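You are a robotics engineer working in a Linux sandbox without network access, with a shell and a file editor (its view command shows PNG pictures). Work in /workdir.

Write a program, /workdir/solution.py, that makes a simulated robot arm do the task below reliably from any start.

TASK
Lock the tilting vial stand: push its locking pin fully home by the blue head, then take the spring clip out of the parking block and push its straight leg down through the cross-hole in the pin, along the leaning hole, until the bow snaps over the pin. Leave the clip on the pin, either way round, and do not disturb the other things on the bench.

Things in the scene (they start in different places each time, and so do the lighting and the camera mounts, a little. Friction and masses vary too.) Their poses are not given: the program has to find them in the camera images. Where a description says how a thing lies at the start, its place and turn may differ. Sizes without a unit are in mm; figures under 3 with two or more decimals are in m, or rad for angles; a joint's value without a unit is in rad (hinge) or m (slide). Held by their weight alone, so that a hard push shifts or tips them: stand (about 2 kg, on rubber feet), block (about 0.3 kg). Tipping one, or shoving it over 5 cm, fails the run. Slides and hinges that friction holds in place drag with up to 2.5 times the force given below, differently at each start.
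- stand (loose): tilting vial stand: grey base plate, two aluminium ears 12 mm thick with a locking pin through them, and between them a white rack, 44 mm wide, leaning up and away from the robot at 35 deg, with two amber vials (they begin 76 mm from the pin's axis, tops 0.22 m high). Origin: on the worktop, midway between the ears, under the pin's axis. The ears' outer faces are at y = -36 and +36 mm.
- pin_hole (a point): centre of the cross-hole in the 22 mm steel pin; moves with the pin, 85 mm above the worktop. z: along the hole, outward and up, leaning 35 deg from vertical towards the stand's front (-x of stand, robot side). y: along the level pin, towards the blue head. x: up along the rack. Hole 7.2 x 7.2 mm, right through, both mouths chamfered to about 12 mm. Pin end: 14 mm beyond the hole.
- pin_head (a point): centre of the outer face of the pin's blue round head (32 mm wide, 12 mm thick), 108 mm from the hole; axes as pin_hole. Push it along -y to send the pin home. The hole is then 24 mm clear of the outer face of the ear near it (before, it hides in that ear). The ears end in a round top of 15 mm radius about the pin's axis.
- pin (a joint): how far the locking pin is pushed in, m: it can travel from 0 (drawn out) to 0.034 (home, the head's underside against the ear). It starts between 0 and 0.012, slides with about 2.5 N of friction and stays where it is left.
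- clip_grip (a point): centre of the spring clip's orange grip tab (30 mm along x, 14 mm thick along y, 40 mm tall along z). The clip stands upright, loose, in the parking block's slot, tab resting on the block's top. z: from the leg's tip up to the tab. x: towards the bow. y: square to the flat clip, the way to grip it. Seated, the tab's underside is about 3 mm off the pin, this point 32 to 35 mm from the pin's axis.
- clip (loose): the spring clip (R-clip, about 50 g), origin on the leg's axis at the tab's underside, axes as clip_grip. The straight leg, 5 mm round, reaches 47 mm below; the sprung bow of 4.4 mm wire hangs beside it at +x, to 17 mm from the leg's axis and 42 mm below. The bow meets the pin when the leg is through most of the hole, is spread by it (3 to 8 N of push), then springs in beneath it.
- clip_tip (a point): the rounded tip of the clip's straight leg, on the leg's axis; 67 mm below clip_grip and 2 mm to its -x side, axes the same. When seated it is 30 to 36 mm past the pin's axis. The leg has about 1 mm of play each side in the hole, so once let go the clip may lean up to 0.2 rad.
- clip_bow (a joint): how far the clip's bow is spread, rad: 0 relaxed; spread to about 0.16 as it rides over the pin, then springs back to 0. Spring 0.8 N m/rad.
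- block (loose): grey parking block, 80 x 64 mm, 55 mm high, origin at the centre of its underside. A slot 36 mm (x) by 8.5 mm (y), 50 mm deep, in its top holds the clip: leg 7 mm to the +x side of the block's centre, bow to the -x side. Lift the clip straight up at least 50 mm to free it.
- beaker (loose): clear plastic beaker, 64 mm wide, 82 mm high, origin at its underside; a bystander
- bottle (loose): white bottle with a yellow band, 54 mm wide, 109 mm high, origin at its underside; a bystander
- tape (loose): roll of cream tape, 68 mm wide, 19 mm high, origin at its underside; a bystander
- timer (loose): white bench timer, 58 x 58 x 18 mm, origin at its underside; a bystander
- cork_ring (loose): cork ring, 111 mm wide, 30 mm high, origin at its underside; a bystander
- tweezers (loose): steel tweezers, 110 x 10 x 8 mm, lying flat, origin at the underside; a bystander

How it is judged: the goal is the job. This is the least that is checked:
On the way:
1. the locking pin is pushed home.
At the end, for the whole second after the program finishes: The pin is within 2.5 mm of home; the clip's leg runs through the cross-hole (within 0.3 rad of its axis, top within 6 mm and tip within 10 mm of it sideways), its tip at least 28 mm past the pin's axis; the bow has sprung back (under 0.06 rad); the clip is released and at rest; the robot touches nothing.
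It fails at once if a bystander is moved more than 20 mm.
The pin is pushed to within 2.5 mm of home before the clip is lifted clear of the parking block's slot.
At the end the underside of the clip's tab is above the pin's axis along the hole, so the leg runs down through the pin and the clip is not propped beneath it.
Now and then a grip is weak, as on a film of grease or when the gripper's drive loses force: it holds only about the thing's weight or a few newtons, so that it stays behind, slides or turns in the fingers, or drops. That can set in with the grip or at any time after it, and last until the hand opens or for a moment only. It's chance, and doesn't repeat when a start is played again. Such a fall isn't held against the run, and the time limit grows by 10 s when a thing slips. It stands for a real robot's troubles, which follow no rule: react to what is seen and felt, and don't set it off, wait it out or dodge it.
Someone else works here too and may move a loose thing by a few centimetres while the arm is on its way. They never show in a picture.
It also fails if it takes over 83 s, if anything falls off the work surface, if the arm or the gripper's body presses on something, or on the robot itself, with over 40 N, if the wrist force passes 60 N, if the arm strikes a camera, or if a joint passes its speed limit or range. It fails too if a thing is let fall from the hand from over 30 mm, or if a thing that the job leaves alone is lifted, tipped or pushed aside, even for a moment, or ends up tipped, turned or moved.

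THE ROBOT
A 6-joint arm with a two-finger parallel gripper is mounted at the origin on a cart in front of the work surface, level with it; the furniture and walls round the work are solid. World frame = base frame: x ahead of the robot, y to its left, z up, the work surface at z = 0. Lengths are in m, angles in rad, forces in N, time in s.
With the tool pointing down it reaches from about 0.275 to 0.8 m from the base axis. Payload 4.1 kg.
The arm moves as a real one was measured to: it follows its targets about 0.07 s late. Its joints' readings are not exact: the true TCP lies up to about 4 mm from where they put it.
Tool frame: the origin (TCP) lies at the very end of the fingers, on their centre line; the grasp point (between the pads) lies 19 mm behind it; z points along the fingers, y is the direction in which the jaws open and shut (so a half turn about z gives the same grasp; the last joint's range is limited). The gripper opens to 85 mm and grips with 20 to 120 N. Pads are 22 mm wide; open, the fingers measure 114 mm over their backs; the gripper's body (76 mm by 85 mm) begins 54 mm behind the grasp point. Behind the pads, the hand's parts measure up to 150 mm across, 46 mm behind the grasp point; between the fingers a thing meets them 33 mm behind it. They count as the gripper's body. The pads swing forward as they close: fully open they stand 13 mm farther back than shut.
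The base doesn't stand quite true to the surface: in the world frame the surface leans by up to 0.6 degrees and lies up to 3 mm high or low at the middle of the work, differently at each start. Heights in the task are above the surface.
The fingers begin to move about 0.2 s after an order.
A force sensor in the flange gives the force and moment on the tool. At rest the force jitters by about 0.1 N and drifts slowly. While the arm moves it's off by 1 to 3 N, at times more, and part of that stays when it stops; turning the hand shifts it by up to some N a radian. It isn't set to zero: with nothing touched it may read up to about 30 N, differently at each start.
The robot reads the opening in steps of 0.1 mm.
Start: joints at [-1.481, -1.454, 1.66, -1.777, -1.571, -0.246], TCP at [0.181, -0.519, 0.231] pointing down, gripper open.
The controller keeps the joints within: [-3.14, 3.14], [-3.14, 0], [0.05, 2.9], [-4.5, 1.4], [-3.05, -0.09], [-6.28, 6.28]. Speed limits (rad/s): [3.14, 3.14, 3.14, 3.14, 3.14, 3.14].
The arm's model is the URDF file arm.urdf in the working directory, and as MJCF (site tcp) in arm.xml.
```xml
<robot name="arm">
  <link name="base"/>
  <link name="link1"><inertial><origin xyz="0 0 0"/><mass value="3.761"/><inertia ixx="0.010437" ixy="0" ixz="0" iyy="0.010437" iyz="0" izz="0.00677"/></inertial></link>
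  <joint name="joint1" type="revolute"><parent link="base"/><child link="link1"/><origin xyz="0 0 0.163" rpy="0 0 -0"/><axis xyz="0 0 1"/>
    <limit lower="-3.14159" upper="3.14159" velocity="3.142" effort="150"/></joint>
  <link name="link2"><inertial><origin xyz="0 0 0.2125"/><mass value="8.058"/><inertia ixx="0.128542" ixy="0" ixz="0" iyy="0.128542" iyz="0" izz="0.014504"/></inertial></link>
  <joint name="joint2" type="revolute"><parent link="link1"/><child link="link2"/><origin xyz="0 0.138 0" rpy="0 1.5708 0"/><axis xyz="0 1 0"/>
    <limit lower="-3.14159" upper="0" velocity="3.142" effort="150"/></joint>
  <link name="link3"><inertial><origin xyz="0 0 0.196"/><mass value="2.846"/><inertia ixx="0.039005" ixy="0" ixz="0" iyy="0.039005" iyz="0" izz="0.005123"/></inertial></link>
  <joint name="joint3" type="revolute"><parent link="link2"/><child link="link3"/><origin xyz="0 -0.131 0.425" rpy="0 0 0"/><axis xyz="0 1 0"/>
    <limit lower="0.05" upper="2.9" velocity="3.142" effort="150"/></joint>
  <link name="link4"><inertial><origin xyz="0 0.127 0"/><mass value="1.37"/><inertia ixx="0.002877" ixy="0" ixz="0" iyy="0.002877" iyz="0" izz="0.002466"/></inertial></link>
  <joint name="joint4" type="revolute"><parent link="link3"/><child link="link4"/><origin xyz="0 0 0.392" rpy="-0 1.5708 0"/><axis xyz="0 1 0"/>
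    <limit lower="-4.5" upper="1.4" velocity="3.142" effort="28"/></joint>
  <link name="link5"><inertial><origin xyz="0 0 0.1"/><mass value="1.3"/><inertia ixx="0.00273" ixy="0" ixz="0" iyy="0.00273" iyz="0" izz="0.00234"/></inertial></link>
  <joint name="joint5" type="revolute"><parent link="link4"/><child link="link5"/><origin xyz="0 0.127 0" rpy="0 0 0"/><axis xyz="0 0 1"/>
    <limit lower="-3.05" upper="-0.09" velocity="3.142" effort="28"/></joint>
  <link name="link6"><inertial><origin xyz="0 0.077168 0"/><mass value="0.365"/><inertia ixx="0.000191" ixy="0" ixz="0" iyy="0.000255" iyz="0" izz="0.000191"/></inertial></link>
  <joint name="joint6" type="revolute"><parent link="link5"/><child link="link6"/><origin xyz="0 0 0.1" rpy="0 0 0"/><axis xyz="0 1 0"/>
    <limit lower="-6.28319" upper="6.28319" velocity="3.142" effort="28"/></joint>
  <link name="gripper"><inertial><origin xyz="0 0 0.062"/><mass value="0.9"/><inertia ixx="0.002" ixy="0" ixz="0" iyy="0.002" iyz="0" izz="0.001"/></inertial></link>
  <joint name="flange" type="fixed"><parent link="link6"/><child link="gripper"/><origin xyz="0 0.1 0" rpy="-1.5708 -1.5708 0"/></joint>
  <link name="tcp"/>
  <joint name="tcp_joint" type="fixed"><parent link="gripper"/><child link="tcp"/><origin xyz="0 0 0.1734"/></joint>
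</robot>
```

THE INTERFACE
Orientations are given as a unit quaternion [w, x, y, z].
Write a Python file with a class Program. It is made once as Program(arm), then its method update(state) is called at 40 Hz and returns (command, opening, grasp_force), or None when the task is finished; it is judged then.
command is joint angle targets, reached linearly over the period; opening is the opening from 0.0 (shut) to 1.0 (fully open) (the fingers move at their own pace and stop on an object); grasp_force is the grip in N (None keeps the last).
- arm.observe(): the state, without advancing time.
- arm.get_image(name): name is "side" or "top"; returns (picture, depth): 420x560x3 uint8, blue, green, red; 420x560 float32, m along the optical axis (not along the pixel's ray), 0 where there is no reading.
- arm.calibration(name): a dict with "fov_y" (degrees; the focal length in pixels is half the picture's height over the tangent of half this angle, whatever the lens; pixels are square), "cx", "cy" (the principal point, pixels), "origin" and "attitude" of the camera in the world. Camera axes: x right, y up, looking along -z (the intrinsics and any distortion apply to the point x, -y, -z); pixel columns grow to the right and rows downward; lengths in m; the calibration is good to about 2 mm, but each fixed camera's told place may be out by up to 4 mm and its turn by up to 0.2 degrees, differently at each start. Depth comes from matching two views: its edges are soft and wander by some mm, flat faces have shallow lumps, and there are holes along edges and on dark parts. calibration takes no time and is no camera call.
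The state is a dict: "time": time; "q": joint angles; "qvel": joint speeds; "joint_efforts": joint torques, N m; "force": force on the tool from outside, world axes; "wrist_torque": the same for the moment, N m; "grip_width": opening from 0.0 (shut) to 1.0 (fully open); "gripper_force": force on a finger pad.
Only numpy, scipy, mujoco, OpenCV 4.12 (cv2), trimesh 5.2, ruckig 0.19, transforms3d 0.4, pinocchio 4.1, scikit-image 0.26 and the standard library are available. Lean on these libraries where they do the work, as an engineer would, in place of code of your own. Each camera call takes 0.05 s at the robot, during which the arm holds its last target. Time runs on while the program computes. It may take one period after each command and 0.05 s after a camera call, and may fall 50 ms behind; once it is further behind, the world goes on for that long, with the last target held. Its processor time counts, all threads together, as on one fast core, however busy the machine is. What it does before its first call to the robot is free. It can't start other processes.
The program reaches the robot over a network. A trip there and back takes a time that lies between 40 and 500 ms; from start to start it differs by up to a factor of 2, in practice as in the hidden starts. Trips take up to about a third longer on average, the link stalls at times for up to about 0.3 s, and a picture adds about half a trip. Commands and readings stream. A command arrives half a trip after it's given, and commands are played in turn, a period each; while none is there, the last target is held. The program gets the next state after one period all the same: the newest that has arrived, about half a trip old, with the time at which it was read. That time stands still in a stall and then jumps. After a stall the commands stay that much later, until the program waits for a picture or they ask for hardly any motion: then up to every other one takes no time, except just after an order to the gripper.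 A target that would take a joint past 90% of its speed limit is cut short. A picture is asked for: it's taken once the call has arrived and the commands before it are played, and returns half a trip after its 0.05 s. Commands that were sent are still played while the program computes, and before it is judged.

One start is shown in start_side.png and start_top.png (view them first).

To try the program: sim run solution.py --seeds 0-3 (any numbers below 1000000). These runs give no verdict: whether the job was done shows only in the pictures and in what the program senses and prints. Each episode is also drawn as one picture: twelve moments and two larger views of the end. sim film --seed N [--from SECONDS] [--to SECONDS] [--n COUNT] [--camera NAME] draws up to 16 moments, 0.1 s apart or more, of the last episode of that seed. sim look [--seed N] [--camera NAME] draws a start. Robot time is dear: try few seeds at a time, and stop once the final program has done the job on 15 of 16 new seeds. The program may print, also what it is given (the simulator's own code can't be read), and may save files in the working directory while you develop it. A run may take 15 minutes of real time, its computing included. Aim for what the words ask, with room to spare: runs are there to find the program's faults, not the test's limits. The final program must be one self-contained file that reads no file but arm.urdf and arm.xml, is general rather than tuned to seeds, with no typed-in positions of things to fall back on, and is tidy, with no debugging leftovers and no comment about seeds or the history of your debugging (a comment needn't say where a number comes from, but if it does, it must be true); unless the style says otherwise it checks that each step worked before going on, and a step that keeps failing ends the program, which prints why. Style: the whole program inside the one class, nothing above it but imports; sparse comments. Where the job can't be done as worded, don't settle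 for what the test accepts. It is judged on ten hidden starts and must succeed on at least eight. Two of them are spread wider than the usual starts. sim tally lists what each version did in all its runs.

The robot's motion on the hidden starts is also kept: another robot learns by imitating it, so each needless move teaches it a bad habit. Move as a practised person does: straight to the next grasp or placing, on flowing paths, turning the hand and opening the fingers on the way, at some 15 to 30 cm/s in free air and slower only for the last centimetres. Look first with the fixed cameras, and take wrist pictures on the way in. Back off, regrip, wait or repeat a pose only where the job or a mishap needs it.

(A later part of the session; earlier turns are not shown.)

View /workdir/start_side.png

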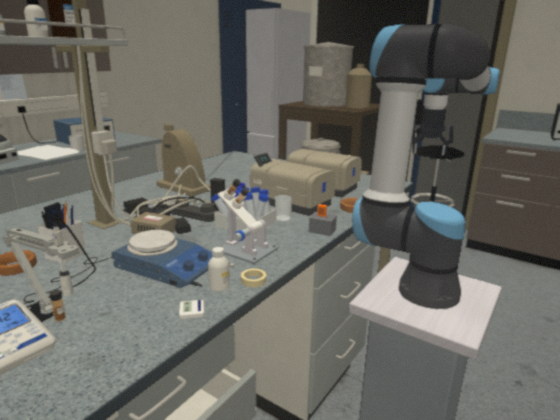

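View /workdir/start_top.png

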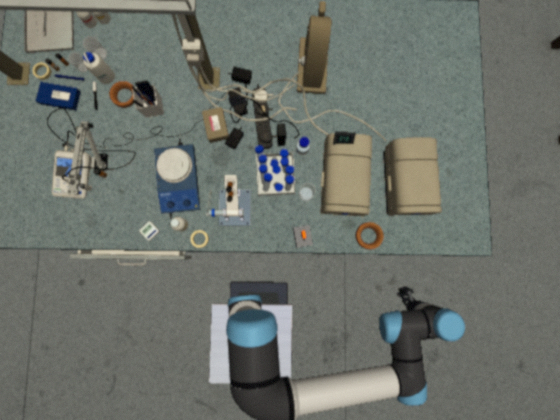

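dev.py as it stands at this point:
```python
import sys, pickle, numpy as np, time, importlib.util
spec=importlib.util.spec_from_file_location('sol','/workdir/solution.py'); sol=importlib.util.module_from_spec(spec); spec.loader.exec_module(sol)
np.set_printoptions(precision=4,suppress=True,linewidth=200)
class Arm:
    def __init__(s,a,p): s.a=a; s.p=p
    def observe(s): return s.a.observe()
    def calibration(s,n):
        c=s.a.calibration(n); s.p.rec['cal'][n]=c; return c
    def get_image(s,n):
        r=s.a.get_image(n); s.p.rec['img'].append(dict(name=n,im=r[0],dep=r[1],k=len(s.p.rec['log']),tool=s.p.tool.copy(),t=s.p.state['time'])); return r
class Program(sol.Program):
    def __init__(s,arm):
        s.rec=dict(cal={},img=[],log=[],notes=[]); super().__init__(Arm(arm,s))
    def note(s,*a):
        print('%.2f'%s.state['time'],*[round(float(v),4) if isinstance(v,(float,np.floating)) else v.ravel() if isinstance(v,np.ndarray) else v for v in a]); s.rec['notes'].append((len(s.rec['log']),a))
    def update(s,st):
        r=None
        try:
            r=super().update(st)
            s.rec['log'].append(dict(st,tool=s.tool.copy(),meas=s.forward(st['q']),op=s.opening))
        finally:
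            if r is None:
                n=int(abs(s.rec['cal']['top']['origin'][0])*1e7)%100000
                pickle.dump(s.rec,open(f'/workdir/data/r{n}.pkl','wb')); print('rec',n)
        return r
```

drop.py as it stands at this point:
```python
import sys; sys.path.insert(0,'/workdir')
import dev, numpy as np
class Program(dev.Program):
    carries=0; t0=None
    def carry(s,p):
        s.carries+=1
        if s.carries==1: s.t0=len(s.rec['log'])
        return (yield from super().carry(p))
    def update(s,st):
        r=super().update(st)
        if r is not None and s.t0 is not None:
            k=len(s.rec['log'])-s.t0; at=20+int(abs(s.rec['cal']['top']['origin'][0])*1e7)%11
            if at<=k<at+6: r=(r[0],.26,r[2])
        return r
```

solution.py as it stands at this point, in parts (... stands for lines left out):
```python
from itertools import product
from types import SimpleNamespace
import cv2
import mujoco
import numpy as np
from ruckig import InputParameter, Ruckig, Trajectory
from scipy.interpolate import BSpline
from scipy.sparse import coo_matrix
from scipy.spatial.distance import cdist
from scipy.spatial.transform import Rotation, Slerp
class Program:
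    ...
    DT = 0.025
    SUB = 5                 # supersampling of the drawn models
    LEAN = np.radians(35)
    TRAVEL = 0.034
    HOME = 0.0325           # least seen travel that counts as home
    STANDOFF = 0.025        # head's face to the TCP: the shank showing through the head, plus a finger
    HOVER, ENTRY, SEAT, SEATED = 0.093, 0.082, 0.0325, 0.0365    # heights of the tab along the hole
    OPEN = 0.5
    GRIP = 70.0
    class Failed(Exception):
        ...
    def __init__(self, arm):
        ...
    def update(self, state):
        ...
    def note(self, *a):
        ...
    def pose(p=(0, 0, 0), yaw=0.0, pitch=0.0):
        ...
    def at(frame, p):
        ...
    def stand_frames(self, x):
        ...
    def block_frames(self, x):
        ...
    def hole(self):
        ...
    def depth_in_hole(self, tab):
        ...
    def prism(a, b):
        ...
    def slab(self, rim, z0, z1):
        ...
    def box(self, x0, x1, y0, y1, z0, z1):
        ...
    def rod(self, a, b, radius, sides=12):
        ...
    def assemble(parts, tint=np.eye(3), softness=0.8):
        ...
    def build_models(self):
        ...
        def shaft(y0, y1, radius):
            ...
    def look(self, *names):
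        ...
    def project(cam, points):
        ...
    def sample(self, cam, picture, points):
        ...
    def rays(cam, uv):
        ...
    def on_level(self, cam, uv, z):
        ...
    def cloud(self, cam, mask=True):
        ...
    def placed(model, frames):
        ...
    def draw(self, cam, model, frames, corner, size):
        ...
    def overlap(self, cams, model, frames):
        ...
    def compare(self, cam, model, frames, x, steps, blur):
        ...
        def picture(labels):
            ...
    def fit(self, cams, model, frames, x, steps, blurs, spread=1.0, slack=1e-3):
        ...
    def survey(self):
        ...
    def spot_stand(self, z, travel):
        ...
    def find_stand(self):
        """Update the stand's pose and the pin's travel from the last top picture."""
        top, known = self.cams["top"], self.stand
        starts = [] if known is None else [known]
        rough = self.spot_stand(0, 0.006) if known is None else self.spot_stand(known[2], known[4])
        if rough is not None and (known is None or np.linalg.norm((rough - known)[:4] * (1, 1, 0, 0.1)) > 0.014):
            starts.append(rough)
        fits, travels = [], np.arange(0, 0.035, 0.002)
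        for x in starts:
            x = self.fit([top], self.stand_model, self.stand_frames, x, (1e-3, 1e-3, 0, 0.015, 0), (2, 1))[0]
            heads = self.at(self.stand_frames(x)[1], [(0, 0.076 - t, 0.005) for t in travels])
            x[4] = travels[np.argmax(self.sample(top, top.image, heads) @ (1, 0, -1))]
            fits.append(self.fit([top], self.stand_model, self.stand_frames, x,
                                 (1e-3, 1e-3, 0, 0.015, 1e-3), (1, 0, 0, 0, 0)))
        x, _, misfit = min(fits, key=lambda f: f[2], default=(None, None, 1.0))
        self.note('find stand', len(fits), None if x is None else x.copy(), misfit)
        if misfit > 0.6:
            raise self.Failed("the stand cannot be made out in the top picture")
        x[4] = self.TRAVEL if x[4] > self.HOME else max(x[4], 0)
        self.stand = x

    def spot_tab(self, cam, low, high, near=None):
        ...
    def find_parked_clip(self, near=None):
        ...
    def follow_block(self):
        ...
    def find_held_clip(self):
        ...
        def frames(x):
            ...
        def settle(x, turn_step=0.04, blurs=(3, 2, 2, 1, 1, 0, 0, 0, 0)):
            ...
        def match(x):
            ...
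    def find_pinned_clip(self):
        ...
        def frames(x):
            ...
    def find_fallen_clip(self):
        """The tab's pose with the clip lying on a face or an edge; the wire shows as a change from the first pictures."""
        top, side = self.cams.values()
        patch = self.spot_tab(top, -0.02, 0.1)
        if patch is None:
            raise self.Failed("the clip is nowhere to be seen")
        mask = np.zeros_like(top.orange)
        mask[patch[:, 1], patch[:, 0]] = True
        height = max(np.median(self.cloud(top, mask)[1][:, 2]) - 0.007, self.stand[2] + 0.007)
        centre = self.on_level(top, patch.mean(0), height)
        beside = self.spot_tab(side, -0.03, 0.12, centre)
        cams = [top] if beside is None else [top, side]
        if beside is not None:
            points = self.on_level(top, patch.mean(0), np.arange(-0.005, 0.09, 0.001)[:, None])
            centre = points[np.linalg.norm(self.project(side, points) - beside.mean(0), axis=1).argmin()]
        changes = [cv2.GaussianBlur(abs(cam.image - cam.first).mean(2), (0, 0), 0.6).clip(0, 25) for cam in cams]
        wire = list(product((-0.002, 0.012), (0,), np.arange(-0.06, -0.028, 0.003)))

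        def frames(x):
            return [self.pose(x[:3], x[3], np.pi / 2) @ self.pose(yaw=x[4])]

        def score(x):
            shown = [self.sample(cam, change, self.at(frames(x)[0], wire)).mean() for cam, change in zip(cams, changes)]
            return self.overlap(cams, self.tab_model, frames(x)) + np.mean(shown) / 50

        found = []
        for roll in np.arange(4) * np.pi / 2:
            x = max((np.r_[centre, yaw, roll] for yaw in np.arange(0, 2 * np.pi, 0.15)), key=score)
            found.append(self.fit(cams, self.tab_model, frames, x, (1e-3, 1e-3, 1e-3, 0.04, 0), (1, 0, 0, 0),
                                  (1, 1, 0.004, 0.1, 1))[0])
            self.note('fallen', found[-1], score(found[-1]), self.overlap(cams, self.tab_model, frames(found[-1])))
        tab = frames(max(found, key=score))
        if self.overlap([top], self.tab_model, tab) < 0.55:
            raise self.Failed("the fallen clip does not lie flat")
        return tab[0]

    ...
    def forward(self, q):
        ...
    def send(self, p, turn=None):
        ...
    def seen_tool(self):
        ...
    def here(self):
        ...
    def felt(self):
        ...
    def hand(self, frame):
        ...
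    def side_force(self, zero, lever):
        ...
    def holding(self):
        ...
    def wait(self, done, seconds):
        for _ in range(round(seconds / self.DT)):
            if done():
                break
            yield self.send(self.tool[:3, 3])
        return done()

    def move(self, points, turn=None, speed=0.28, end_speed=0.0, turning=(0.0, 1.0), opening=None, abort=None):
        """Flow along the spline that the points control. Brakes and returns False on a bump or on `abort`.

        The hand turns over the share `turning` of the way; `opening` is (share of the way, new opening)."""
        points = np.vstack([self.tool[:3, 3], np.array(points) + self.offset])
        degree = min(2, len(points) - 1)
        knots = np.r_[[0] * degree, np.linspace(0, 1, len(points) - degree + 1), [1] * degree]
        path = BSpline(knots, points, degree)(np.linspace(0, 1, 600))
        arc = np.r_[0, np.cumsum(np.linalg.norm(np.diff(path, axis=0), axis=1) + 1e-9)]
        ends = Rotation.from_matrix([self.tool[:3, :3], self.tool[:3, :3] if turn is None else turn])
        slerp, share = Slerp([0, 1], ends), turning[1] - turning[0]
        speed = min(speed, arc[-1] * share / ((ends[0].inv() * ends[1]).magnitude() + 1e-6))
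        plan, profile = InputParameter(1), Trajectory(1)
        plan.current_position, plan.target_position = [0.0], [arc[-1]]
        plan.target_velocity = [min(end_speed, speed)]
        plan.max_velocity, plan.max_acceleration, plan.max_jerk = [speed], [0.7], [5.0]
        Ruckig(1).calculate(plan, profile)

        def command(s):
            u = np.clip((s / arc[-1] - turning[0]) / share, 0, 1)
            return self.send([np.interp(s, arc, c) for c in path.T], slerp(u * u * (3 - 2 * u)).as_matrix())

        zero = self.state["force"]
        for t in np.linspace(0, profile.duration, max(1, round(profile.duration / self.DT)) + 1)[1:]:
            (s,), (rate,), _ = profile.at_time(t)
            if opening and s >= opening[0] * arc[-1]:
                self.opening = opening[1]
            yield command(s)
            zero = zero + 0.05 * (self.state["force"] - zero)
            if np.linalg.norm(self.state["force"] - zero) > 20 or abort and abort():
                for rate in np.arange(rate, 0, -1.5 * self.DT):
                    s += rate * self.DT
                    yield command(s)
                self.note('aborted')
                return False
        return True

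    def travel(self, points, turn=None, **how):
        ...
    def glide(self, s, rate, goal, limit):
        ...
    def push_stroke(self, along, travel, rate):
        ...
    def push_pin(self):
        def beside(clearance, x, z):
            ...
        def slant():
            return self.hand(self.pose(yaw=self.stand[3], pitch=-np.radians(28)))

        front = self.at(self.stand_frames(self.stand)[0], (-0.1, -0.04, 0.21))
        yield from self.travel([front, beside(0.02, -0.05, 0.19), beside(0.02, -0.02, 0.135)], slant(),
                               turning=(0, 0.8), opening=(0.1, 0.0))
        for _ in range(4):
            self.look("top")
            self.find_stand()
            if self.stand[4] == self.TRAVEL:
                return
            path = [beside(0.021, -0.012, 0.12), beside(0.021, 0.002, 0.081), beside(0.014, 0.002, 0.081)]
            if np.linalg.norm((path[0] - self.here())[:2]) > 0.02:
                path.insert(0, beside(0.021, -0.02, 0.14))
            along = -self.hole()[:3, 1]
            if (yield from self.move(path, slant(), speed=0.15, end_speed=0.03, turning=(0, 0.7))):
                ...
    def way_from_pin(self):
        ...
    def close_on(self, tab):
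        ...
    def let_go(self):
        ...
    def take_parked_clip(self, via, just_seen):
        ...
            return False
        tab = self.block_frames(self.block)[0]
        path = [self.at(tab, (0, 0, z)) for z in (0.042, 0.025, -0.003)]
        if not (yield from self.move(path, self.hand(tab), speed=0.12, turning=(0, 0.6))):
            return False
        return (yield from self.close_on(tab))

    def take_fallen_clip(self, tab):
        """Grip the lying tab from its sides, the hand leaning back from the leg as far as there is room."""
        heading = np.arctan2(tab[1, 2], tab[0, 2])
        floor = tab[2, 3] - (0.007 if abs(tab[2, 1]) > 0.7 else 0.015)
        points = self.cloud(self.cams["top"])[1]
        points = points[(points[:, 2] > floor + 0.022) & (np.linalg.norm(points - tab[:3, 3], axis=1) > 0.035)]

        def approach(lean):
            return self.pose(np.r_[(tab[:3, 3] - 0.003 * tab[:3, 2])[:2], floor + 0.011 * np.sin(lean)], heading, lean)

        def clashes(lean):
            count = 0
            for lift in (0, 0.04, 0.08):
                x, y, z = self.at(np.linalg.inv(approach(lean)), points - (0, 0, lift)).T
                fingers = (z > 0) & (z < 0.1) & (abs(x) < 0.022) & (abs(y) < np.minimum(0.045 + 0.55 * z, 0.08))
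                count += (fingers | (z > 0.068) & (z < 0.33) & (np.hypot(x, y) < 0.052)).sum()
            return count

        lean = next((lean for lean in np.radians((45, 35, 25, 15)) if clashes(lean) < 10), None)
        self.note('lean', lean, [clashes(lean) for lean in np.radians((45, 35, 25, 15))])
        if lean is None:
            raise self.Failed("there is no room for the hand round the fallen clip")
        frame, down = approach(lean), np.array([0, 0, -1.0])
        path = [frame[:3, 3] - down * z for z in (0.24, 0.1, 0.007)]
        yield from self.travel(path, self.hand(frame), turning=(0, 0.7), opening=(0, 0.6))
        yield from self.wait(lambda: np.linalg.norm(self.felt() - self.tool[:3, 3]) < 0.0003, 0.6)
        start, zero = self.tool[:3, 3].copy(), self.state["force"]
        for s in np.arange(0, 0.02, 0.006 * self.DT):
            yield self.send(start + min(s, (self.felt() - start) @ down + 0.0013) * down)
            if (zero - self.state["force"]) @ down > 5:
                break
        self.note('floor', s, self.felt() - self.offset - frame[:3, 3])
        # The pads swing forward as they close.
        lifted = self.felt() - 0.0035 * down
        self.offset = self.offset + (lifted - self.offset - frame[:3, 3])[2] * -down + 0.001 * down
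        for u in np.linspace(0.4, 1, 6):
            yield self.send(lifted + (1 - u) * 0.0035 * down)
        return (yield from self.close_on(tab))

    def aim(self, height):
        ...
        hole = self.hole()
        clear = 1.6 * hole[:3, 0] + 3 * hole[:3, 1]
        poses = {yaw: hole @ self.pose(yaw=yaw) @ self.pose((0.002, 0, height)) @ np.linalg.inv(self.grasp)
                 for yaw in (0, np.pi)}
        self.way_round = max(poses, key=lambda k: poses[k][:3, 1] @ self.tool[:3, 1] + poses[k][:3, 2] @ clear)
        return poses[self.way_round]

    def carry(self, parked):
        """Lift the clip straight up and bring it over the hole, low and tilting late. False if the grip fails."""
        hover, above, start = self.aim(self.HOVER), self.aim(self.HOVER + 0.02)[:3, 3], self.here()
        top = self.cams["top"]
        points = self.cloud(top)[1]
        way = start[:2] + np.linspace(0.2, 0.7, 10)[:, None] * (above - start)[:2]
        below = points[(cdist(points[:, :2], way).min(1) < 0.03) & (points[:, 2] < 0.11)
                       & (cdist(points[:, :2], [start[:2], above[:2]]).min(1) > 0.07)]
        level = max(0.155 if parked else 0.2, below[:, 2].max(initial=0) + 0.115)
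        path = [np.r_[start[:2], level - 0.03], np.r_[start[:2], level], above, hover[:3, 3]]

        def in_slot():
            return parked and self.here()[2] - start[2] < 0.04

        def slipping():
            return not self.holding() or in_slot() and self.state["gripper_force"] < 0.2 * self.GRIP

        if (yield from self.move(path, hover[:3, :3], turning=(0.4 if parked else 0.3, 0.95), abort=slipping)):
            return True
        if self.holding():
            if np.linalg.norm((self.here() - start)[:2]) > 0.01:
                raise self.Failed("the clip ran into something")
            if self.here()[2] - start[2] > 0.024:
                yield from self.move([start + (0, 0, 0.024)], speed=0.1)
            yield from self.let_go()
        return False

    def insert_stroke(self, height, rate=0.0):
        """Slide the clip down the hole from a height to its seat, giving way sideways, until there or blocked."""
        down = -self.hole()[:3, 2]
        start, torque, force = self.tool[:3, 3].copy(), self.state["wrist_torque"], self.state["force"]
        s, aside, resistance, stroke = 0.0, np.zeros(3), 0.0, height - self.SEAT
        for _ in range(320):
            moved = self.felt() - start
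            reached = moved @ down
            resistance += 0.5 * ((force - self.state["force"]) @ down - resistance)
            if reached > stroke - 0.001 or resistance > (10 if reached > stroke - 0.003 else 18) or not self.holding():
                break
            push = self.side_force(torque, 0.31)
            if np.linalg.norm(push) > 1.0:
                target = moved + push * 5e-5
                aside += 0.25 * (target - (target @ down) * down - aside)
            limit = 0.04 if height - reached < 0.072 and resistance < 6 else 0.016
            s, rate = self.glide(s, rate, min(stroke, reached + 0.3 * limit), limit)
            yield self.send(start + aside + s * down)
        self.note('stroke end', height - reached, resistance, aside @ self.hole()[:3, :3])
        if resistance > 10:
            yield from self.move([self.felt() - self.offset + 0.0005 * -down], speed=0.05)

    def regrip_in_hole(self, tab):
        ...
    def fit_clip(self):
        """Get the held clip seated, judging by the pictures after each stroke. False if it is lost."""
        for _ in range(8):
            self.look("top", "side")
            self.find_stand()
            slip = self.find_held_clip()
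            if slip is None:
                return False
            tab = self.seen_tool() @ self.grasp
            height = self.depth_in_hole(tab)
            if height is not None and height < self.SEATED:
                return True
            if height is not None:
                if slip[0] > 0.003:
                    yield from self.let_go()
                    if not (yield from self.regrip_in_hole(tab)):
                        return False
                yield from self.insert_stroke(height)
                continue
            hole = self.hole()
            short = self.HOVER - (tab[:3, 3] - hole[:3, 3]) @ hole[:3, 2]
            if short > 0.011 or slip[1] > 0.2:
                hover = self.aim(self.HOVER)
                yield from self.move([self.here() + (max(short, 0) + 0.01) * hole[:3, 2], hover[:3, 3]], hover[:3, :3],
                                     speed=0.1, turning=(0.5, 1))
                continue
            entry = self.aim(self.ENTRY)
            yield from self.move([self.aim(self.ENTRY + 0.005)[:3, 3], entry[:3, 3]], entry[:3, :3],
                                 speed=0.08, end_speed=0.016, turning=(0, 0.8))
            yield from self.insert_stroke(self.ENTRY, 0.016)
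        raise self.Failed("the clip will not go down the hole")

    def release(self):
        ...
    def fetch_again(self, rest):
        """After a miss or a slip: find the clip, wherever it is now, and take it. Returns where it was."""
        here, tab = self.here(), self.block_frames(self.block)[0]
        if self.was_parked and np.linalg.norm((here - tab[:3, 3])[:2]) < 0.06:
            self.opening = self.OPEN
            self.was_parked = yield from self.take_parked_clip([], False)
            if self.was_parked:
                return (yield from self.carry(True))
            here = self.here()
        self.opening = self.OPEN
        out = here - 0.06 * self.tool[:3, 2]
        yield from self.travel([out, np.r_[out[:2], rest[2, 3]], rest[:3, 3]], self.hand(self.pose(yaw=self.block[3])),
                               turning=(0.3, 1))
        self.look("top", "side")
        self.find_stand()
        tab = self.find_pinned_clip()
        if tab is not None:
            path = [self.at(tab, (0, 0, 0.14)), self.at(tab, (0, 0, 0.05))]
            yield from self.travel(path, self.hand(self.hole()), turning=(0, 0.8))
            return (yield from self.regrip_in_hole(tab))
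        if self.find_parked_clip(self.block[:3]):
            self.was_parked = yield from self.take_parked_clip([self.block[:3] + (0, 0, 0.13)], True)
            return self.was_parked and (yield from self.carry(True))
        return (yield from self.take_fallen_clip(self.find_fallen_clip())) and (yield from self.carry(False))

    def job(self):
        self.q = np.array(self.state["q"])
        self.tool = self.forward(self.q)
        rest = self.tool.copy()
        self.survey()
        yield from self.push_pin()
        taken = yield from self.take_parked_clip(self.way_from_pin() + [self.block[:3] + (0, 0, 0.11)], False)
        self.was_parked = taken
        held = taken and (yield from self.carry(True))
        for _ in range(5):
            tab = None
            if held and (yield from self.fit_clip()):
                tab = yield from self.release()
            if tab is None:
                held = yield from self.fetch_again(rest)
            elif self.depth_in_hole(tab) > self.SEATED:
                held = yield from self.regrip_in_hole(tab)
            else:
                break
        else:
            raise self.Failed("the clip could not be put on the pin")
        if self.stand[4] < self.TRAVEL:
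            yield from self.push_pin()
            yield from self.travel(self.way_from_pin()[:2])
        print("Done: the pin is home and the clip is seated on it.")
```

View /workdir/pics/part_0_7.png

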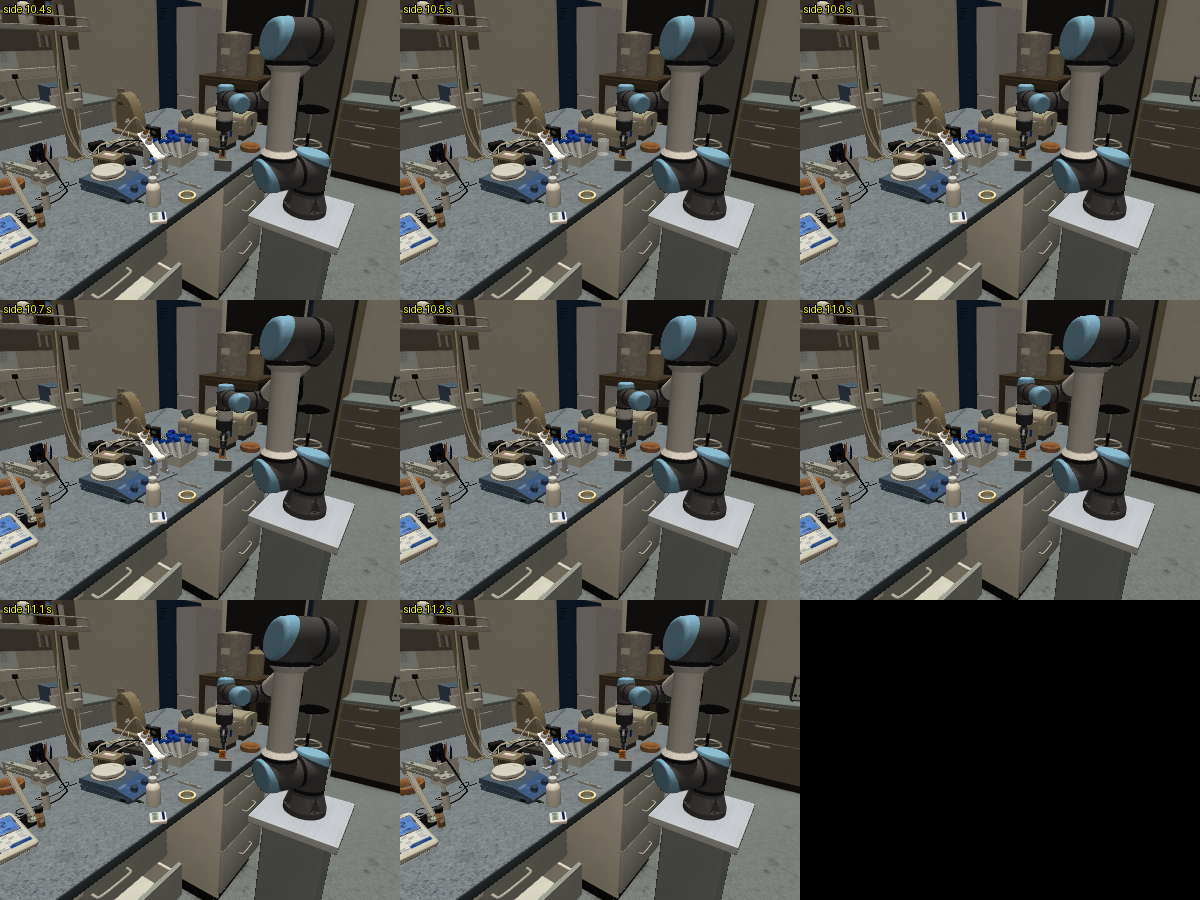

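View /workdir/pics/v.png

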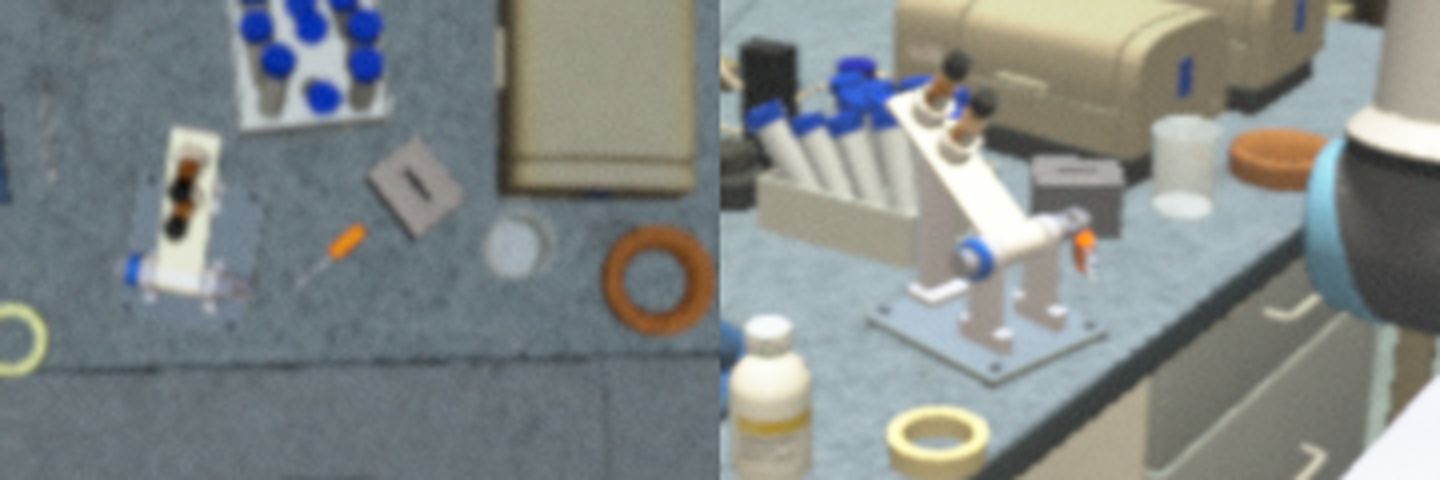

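```bash
cd /workdir; python - <<'E'
s=open('solution.py').read()
def rep(a,b):
    global s
    assert s.count(a)==1,(s.count(a),a); s=s.replace(a,b)
rep("def move(self, points, turn=None, speed=0.28, end_speed=0.0, turning=(0.0, 1.0), opening=None, abort=None):",
    "def move(self, points, turn=None, speed=0.28, rates=(0.0, 0.0), turning=(0.0, 1.0), opening=None, abort=None):")
rep('''        The hand turns over the share `turning` of the way; `opening` is (share of the way, new opening)."""''',
'''        `rates` are the speeds at its ends. The hand turns over the share `turning` of the way;
        `opening` is (share of the way, new opening)."""''')
rep("plan.target_velocity = [min(end_speed, speed)]","plan.current_velocity, plan.target_velocity = [rates[0]], [min(rates[1], speed)]")
rep("end_speed=0.03","rates=(0, 0.03)"); rep("end_speed=0.016","rates=(0, 0.016)")
a=s.index("    def carry(self"); b=s.index("    def insert_stroke")
s=s[:a]+'''    def carry(self, parked):
        """Lift the clip straight up and bring it over the hole, low and tilting late. False if the grip fails."""
        hover, above, start = self.aim(self.HOVER), self.aim(self.HOVER + 0.02)[:3, 3], self.here()
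        points = self.cloud(self.cams["top"])[1]
        points = points[(points[:, 2] > 0.03) & (points[:, 2] < 0.11)]
        gaps = cdist(points[:, :2], np.linspace(start[:2], above[:2], 20))
        below = points[(gaps.min(1) < 0.03) & (gaps[:, [0, -1]].min(1) > 0.07)]
        level = max(0.16 if parked else 0.2, below[:, 2].max(initial=0) + 0.115)

        # A grip that fades while the leg is still in the slot is given up there.
        if not (yield from self.move([start + (0, 0, 0.033)], speed=0.12, rates=(0, 0.12),
                                     abort=lambda: self.state["gripper_force"] < 0.2 * self.GRIP)):
            if self.here()[2] - start[2] > 0.026:
                yield from self.move([start + (0, 0, 0.025)], speed=0.05)
            if self.holding():
                yield from self.let_go()
            return False
        path = [np.r_[start[:2], level - 0.025], np.r_[start[:2], level], above, hover[:3, 3]]
        if (yield from self.move(path, hover[:3, :3], rates=(0.12, 0), turning=(0.3, 0.95),
                                 abort=lambda: not self.holding())):
            return True
        if self.holding():
            raise self.Failed("the clip ran into something")
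        return False

'''+s[b:]
a=s.index("    def take_fallen_clip"); b=s.index("    def aim(")
s=s[:a]+'''    def room_for(self, frame, tab, floor):
        """Whether the hand can come down to a frame beside the fallen clip, going by the top camera's depth."""
        points = self.cloud(self.cams["top"])[1]
        points = points[(points[:, 2] > floor + 0.022) & (np.linalg.norm(points - tab[:3, 3], axis=1) > 0.04)]
        x, y, z = self.at(np.linalg.inv(frame), np.vstack([points - (0, 0, lift) for lift in (0, 0.04, 0.08)])).T
        fingers = (z > 0) & (z < 0.1) & (abs(x) < 0.022) & (abs(y) < np.minimum(0.04 + 0.55 * z, 0.08))
        return (fingers | (z > 0.068) & (z < 0.33) & (np.hypot(x, y) < 0.052)).sum() < 10

    def lay_flat(self, tab):
        """Tip over a clip that has come to rest on its edge."""
        floor, heading = tab[2, 3] - 0.015, np.arctan2(tab[1, 2], tab[0, 2])
        for across in (tab[:3, 1], -tab[:3, 1]):
            ends = [self.pose(tab[:3, 3] + d * across + (0, 0, 0.006), heading) for d in (-0.028, 0.002)]
            if all(self.room_for(end, tab, floor) for end in ends):
                start, end = (end[:3, 3] for end in ends)
                path = [start + (0, 0, z) for z in (0.22, 0.08, 0)] + [start + 0.004 * across]
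                yield from self.travel(path, self.hand(ends[0]), rates=(0, 0.04), turning=(0, 0.7), opening=(0, 0.0))
                yield from self.move([end], speed=0.04, rates=(0.04, 0))
                return
        raise self.Failed("there is no room for the hand round the fallen clip")

    def take_fallen_clip(self, tab):
        """Grip the flat-lying tab by its edges, the hand leaning back from the leg as far as there is room."""
        floor, heading, up = tab[2, 3] - 0.007, np.arctan2(tab[1, 2], tab[0, 2]), np.array([0, 0, 1.0])
        frames = (self.pose(np.r_[self.at(tab, (0, 0, -0.003))[:2], floor + 0.011 * np.sin(lean)], heading, lean)
                  for lean in np.radians((45, 35, 25, 15)))
        frame = next((frame for frame in frames if self.room_for(frame, tab, floor)), None)
        if frame is None:
            raise self.Failed("there is no room for the hand round the fallen clip")
        path = [frame[:3, 3] + z * up for z in (0.24, 0.1, 0.007)]
        yield from self.travel(path, self.hand(frame), turning=(0, 0.7), opening=(0, 0.6))
        yield from self.wait(lambda: np.linalg.norm(self.felt() - self.tool[:3, 3]) < 0.0003, 0.6)

        # Feel for the bench, then rise by as much as the pads swing forward in closing.
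        start, zero = self.tool[:3, 3].copy(), self.state["force"]
        for s in np.arange(0, 0.02, 0.006 * self.DT):
            yield self.send(start - min(s, start[2] - self.felt()[2] + 0.0013) * up)
            if self.state["force"][2] - zero[2] > 5:
                break
        self.offset[2] = self.felt()[2] + 0.0025 - frame[2, 3]
        for p in np.linspace(self.felt(), self.felt() + 0.0035 * up, 6):
            yield self.send(p)
        return (yield from self.close_on(tab))

'''+s[b:]
rep('''        return (yield from self.take_fallen_clip(self.find_fallen_clip())) and (yield from self.carry(False))
''','''        self.was_parked, tab = False, self.find_fallen_clip()
        if abs(tab[2, 1]) < 0.7:
            yield from self.lay_flat(tab)
            return False
        return (yield from self.take_fallen_clip(tab)) and (yield from self.carry(False))
''')
rep("for _ in range(5):\n            tab = None","for _ in range(6):\n            tab = None")
rep("self.overlap([top], self.tab_model, tab) < 0.55","self.overlap([top], self.tab_model, tab) < 0.5")
open('solution.py','w').write(s)
s=open('dev.py').read()
s=s.replace("    def update(s,st):","""        if a[0] in('aborted',):
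            for l in s.rec['log'][-12::2]: print('     %.2f z cmd %.1f meas %.1f w %.1f gf %.1f'%(l['time'],l['tool'][2,3]*1e3,l['meas'][2,3]*1e3,l['grip_width']*85,l['gripper_force']),l['force'].round(1))
    def update(s,st):""")
open('dev.py','w').write(s)
s=open('drop.py').read()
s=s.replace("at=20+","at=25+")
open('drop.py','w').write(s)
E
cat > slip.py <<'E'
import sys; sys.path.insert(0,'/workdir')
import dev, numpy as np
class Program(dev.Program):
    """Emulates a turn and a slide in the fingers, then a slide back during the stroke."""
    first=True; first2=True
    def close_on(s,tab):
        if s.first:
            s.first=False; nominal=np.linalg.inv(s.seen_tool())@tab
            n=int(abs(s.rec['cal']['top']['origin'][0])*1e7)%2
            a,dz=((.35,.006),(-.2,-.008))[n]
            print('emulated',a,dz)
            yield from s.move([s.here()+(0,0,dz)],s.pose(pitch=a)[:3,:3]@s.tool[:3,:3],speed=.05)
            r=yield from super().close_on(tab); s.grasp=nominal
            s.fake=s.pose(pitch=-a)[:3,:3]
            return r
        return (yield from super().close_on(tab))
    def insert_stroke(s,h,rate=0.):
        if s.first2:
            s.first2=False; s.SEAT=.052
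            yield from super().insert_stroke(h,rate); del s.SEAT
            s.opening=.21
            yield from s.wait(lambda:False,.4)
            yield from s.move([s.here()-.017*s.hole()[:3,2]],speed=.05)
            s.opening=0.
            yield from s.wait(lambda:False,.6)
            return
        yield from super().insert_stroke(h,rate)
E
sim run drop.py --seeds 4 | grep -v "find stand\|^         "; sim run slip.py --seeds 1-2 | grep -v "find stand"
```

```text
seed 4: ran (51.19 s, 1.43 s of it while the program computed)
  peaks (forces smoothed over 0.04 s; joint_speed as a share of its limit): {'wrist_N': 8.11, 'joint_speed': 0.58}
  printed:
    0.00 stand [ 0.4456  0.0455 -0.0031 -0.2063  0.0048] [-0.5476  1.179   0.8533 -1.6392]
    0.00 block [ 0.5351 -0.1833  0.0681 -2.5137  0.0045  0.0019] 2 0.2628 [np.float32(0.7434403), np.float32(0.7439433)]
    6.65 push 0.0166 0.0457 0.0465 3.8866 5.3265
    6.65 offset along -0.0026
    8.93 follow block [ 0.5372 -0.1862  0.0681 -2.4781  0.0037  0.0019] [ 0.0022 -0.0029  0.      0.0357 -0.0009  0.    ] 0.5093 0.8033
    10.29 grip 13.1471 68.6949
    11.72 aborted
    14.27 fallen [ 0.4143 -0.0796  0.0115  2.0187  0.    ] 1.1376 0.7338
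    14.27 fallen [ 0.4151 -0.077   0.0165  2.2258  1.5708] 0.6595 0.4236
    14.27 fallen [ 0.4137 -0.0795  0.0117  1.9798  3.1416] 1.1171 0.7192
    14.27 fallen [ 0.4127 -0.0792  0.0162  1.9313  4.7124] 0.6377 0.4187
    21.27 fallen [ 0.3935 -0.0957  0.0115  2.6918  0.    ] 0.9467 0.7142
    21.27 fallen [ 0.3936 -0.0947  0.0153  5.4102  1.5708] 0.7925 0.5733
    21.27 fallen [ 0.3934 -0.0952  0.0118  2.691   3.1416] 0.9351 0.7051
    21.27 fallen [ 0.3927 -0.095   0.0148  5.3101  4.7124] 0.7937 0.593
    28.07 fallen [ 0.4105 -0.0729  0.0123  1.9899  0.    ] 1.1918 0.7399
    28.07 fallen [ 0.4122 -0.0713  0.0169  2.2585  1.5708] 0.6754 0.427
    28.07 fallen [ 0.4111 -0.0729  0.0121  2.0317  3.1416] 1.1914 0.764
    28.07 fallen [ 0.4126 -0.0707  0.017   2.1399  4.7124] 0.5777 0.4317
    35.22 fallen [ 0.3893 -0.0869  0.0116  2.5585  0.    ] 0.9302 0.6786
    35.22 fallen [ 0.3908 -0.0844  0.0166  2.4964  1.5708] 0.7242 0.5133
    35.22 fallen [ 0.3893 -0.0866  0.0117  2.5536  3.1416] 0.9261 0.6824
    35.22 fallen [ 0.3893 -0.0867  0.0148  5.2767  4.7124] 0.7594 0.5441
    42.03 fallen [ 0.4119 -0.0677  0.0116  1.7628  0.    ] 1.0311 0.737
    42.03 fallen [ 0.413  -0.0676  0.0146  2.096   1.5708] 0.7154 0.5207
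    42.03 fallen [ 0.412  -0.0677  0.0115  1.7613  3.1416] 0.9966 0.7335
    42.03 fallen [ 0.4104 -0.0687  0.0153  1.7883  4.7124] 0.7239 0.4907
    49.33 fallen [ 0.3874 -0.0781  0.012   2.4547  0.    ] 0.9541 0.7026
    49.33 fallen [ 0.3896 -0.0762  0.0159  2.3883  1.5708] 0.7201 0.4951
    49.33 fallen [ 0.3875 -0.0783  0.0123  5.5621  3.1416] 0.8648 0.7175
    49.33 fallen [ 0.3889 -0.0776  0.0145  2.1707  4.7124] 0.7188 0.5178
    Stopped: there is no room for the hand round the fallen clip
    rec 15629
seed 4 drawn, picture: /workdir/pics/film_31_4.png
1 run
seed 1: ran (35.57 s, 1.68 s of it while the program computed)
  peaks (forces smoothed over 0.04 s; joint_speed as a share of its limit): {'wrist_N': 8.86, 'joint_speed': 0.62}
  printed:
    0.00 stand [ 0.5664  0.105  -0.0023  0.2225  0.0009] [-1.1705  0.5475  0.6626 -0.906 ]
    0.00 block [ 0.4546 -0.2169  0.0718  2.9121  0.006  -0.0018] 2 0.1628 [np.float32(0.811608), np.float32(0.87839943)]
    7.00 push 0.0152 0.0482 0.0493 4.2991 5.6377
    7.00 offset along -0.0012
    9.40 follow block [ 0.4557 -0.2183  0.0718  2.8972  0.0062 -0.0018] [ 0.0012 -0.0014  0.     -0.0149  0.0002  0.    ] 0.2019 0.9156
    emulated 0.35 0.006
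    11.26 grip 13.384 37.3059
    13.63 held [-0.003  -0.0006  0.0021 -0.0045  0.002   0.3129] 0.742
    13.63 held again [-0.003  -0.0006  0.0021 -0.0045  0.002   0.3129] 0.742
    13.63 tab in hole frame [-0.0076  0.0008  0.0894]
    18.56 fallen [0.4871 0.0936 0.0101 1.7659 0.    ] 0.7048 0.5784
    18.56 fallen [0.4882 0.0939 0.006  2.0455 1.5708] 1.0703 0.8861
    18.56 fallen [0.4871 0.0933 0.0095 1.7598 3.1416] 0.6793 0.5889
    18.56 fallen [0.4882 0.0939 0.006  2.0455 4.7124] 1.1326 0.8861
    24.82 grip 27.5971 69.6696
    27.87 held [ 0.0029  0.0002  0.0038 -0.0034 -0.0011 -0.0757] 0.7825
    27.87 tab in hole frame [0.0015 0.0015 0.0905]
    30.20 stroke end 0.0529 1.6434 [ 0.0005  0.     -0.    ]
    31.75 held [ 0.0026  0.001  -0.0016 -0.0008  0.0012  0.1245] 0.8264
    31.75 held again [ 0.0023  0.001  -0.0013 -0.0007  0.0009  0.1167] 0.8336
    31.75 tab in hole frame [ 0.0016 -0.0023  0.0329]
    33.55 pinned [-0.0019 -0.0009  0.029  -0.0717] 0.8431
    Done: the pin is home and the clip is seated on it.
    rec 35118
seed 2: ran (69.06 s, 2.53 s of it while the program computed)
  peaks (forces smoothed over 0.04 s; joint_speed as a share of its limit): {'wrist_N': 26.21, 'joint_speed': 0.86}; upsets: ['stand was moved 19 mm at 3.8 s']
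  printed:
    0.00 stand [ 0.4812  0.0584 -0.0024 -0.2126  0.0068] [0.5706 0.349  0.3721 0.2782]
    0.00 block [ 0.4751 -0.1673  0.0694  2.8779  0.0041  0.0222] 2 0.1722 [np.float32(0.7756731), np.float32(0.8813369)]
    7.23 push 0.019 0.046 0.0476 5.4703 6.5595
    7.23 offset along -0.005
    9.31 follow block [ 0.476  -0.1667  0.0694  2.8842  0.0042  0.0222] [0.0009 0.0006 0.     0.0063 0.0001 0.    ] 0.2092 0.9182
    emulated -0.2 -0.008
    11.12 grip 13.1471 70.2333
    12.77 held [-0.0003 -0.0004  0.0045  0.0009 -0.0132 -0.1851] 0.672
    12.77 held again [-0.0003 -0.0004  0.0045  0.0009 -0.0132 -0.1851] 0.672
    12.77 tab in hole frame [-0.0028  0.0011  0.1018]
    15.53 stroke end 0.0527 3.8018 [ 0.0001 -0.      0.    ]
    17.08 held [-0.0022 -0.0001 -0.0084 -0.0025 -0.0017  0.124 ] 0.5345
    17.08 held again [-0.0008  0.0001 -0.0006 -0.0077 -0.0194  0.7619] 0.5802
    17.08 tab in hole frame [-0.0147 -0.0008  0.0518]
    22.93 fallen [0.4357 0.018  0.014  3.1427 0.    ] 0.9343 0.6392
    22.93 fallen [0.4354 0.0204 0.014  3.051  1.5708] 1.1458 0.846
    22.93 fallen [0.4358 0.0187 0.0149 3.2707 3.1416] 0.98 0.6326
    22.93 fallen [0.4355 0.0201 0.0138 3.0462 4.7124] 1.1558 0.8477
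    30.85 grip 29.1369 70.604
    31.25 aborted
         30.95 z cmd 7.6 meas 6.8 w 29.1 gf 68.4 [-14.6 -17.1  -3. ]
         31.00 z cmd 10.5 meas 6.8 w 29.1 gf 68.4 [-14.5 -17.   -2.9]
         31.05 z cmd 15.1 meas 6.9 w 29.1 gf 67.8 [-13.4 -17.1  -5. ]
         31.10 z cmd 20.7 meas 7.3 w 29.0 gf 65.3 [ -9.9 -16.9 -11.7]
         31.15 z cmd 26.7 meas 8.4 w 28.9 gf 66.6 [ -2.3  -5.3 -22.2]
         31.20 z cmd 29.9 meas 11.2 w 28.9 gf 66.6 [ -0.2  -4.4 -22.7]
    34.80 fallen [0.4349 0.0211 0.0128 3.1301 0.    ] 0.9314 0.6386
    34.80 fallen [0.4337 0.0239 0.0133 3.2265 1.5708] 1.1235 0.8363
    34.80 fallen [0.4343 0.0222 0.0139 3.2588 3.1416] 0.9813 0.6355
    34.80 fallen [0.4337 0.024  0.0132 3.234  4.7124] 1.1559 0.8352
    40.72 grip 28.5447 67.5456
    44.29 held [ 0.0031  0.0013  0.0058  0.0009 -0.0093 -0.0073] 0.7077
    44.29 tab in hole frame [ 0.0007 -0.0056  0.0914]
    47.36 stroke end 0.0333 1.8467 [0. 0. 0.]
    47.36 held [ 0.0026  0.0004  0.0046 -0.0051 -0.0061  0.0126] 0.6481
    47.36 tab in hole frame [0.0017 0.0001 0.035 ]
    52.18 fallen [ 0.4548 -0.0399  0.0091  4.5457  0.    ] 0.7859 0.5386
    52.18 fallen [ 0.4558 -0.0391  0.0033  4.7884  1.5708] 0.9889 0.7436
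    52.18 fallen [ 0.4526 -0.0401  0.0101  4.7453  3.1416] 0.8123 0.5215
    52.18 fallen [ 0.4562 -0.0392  0.0031  4.7256  4.7124] 0.9661 0.7395
    57.33 grip 28.4262 58.9209
    62.38 held [-0.0032  0.0009  0.0018 -0.002  -0.0021 -0.1658] 0.803
    62.38 held again [-0.0031  0.0009  0.0019 -0.0021 -0.0022 -0.1688] 0.8036
    62.38 tab in hole frame [-0.0011 -0.0041  0.0875]
    65.47 stroke end 0.0333 -0.5454 [-0.003  -0.0001 -0.    ]
    65.47 held [-0.0045  0.0003  0.0004  0.004  -0.001  -0.0263] 0.802
    65.47 tab in hole frame [-0.0049 -0.0004  0.0324]
    67.17 pinned [-0.0078 -0.0021  0.0273 -0.1557] 0.8637
    Done: the pin is home and the clip is seated on it.
    rec 37409
seed 1 drawn, picture: /workdir/pics/film_33_1.png
seed 2 drawn, picture: /workdir/pics/film_33_2.png
2 run
```

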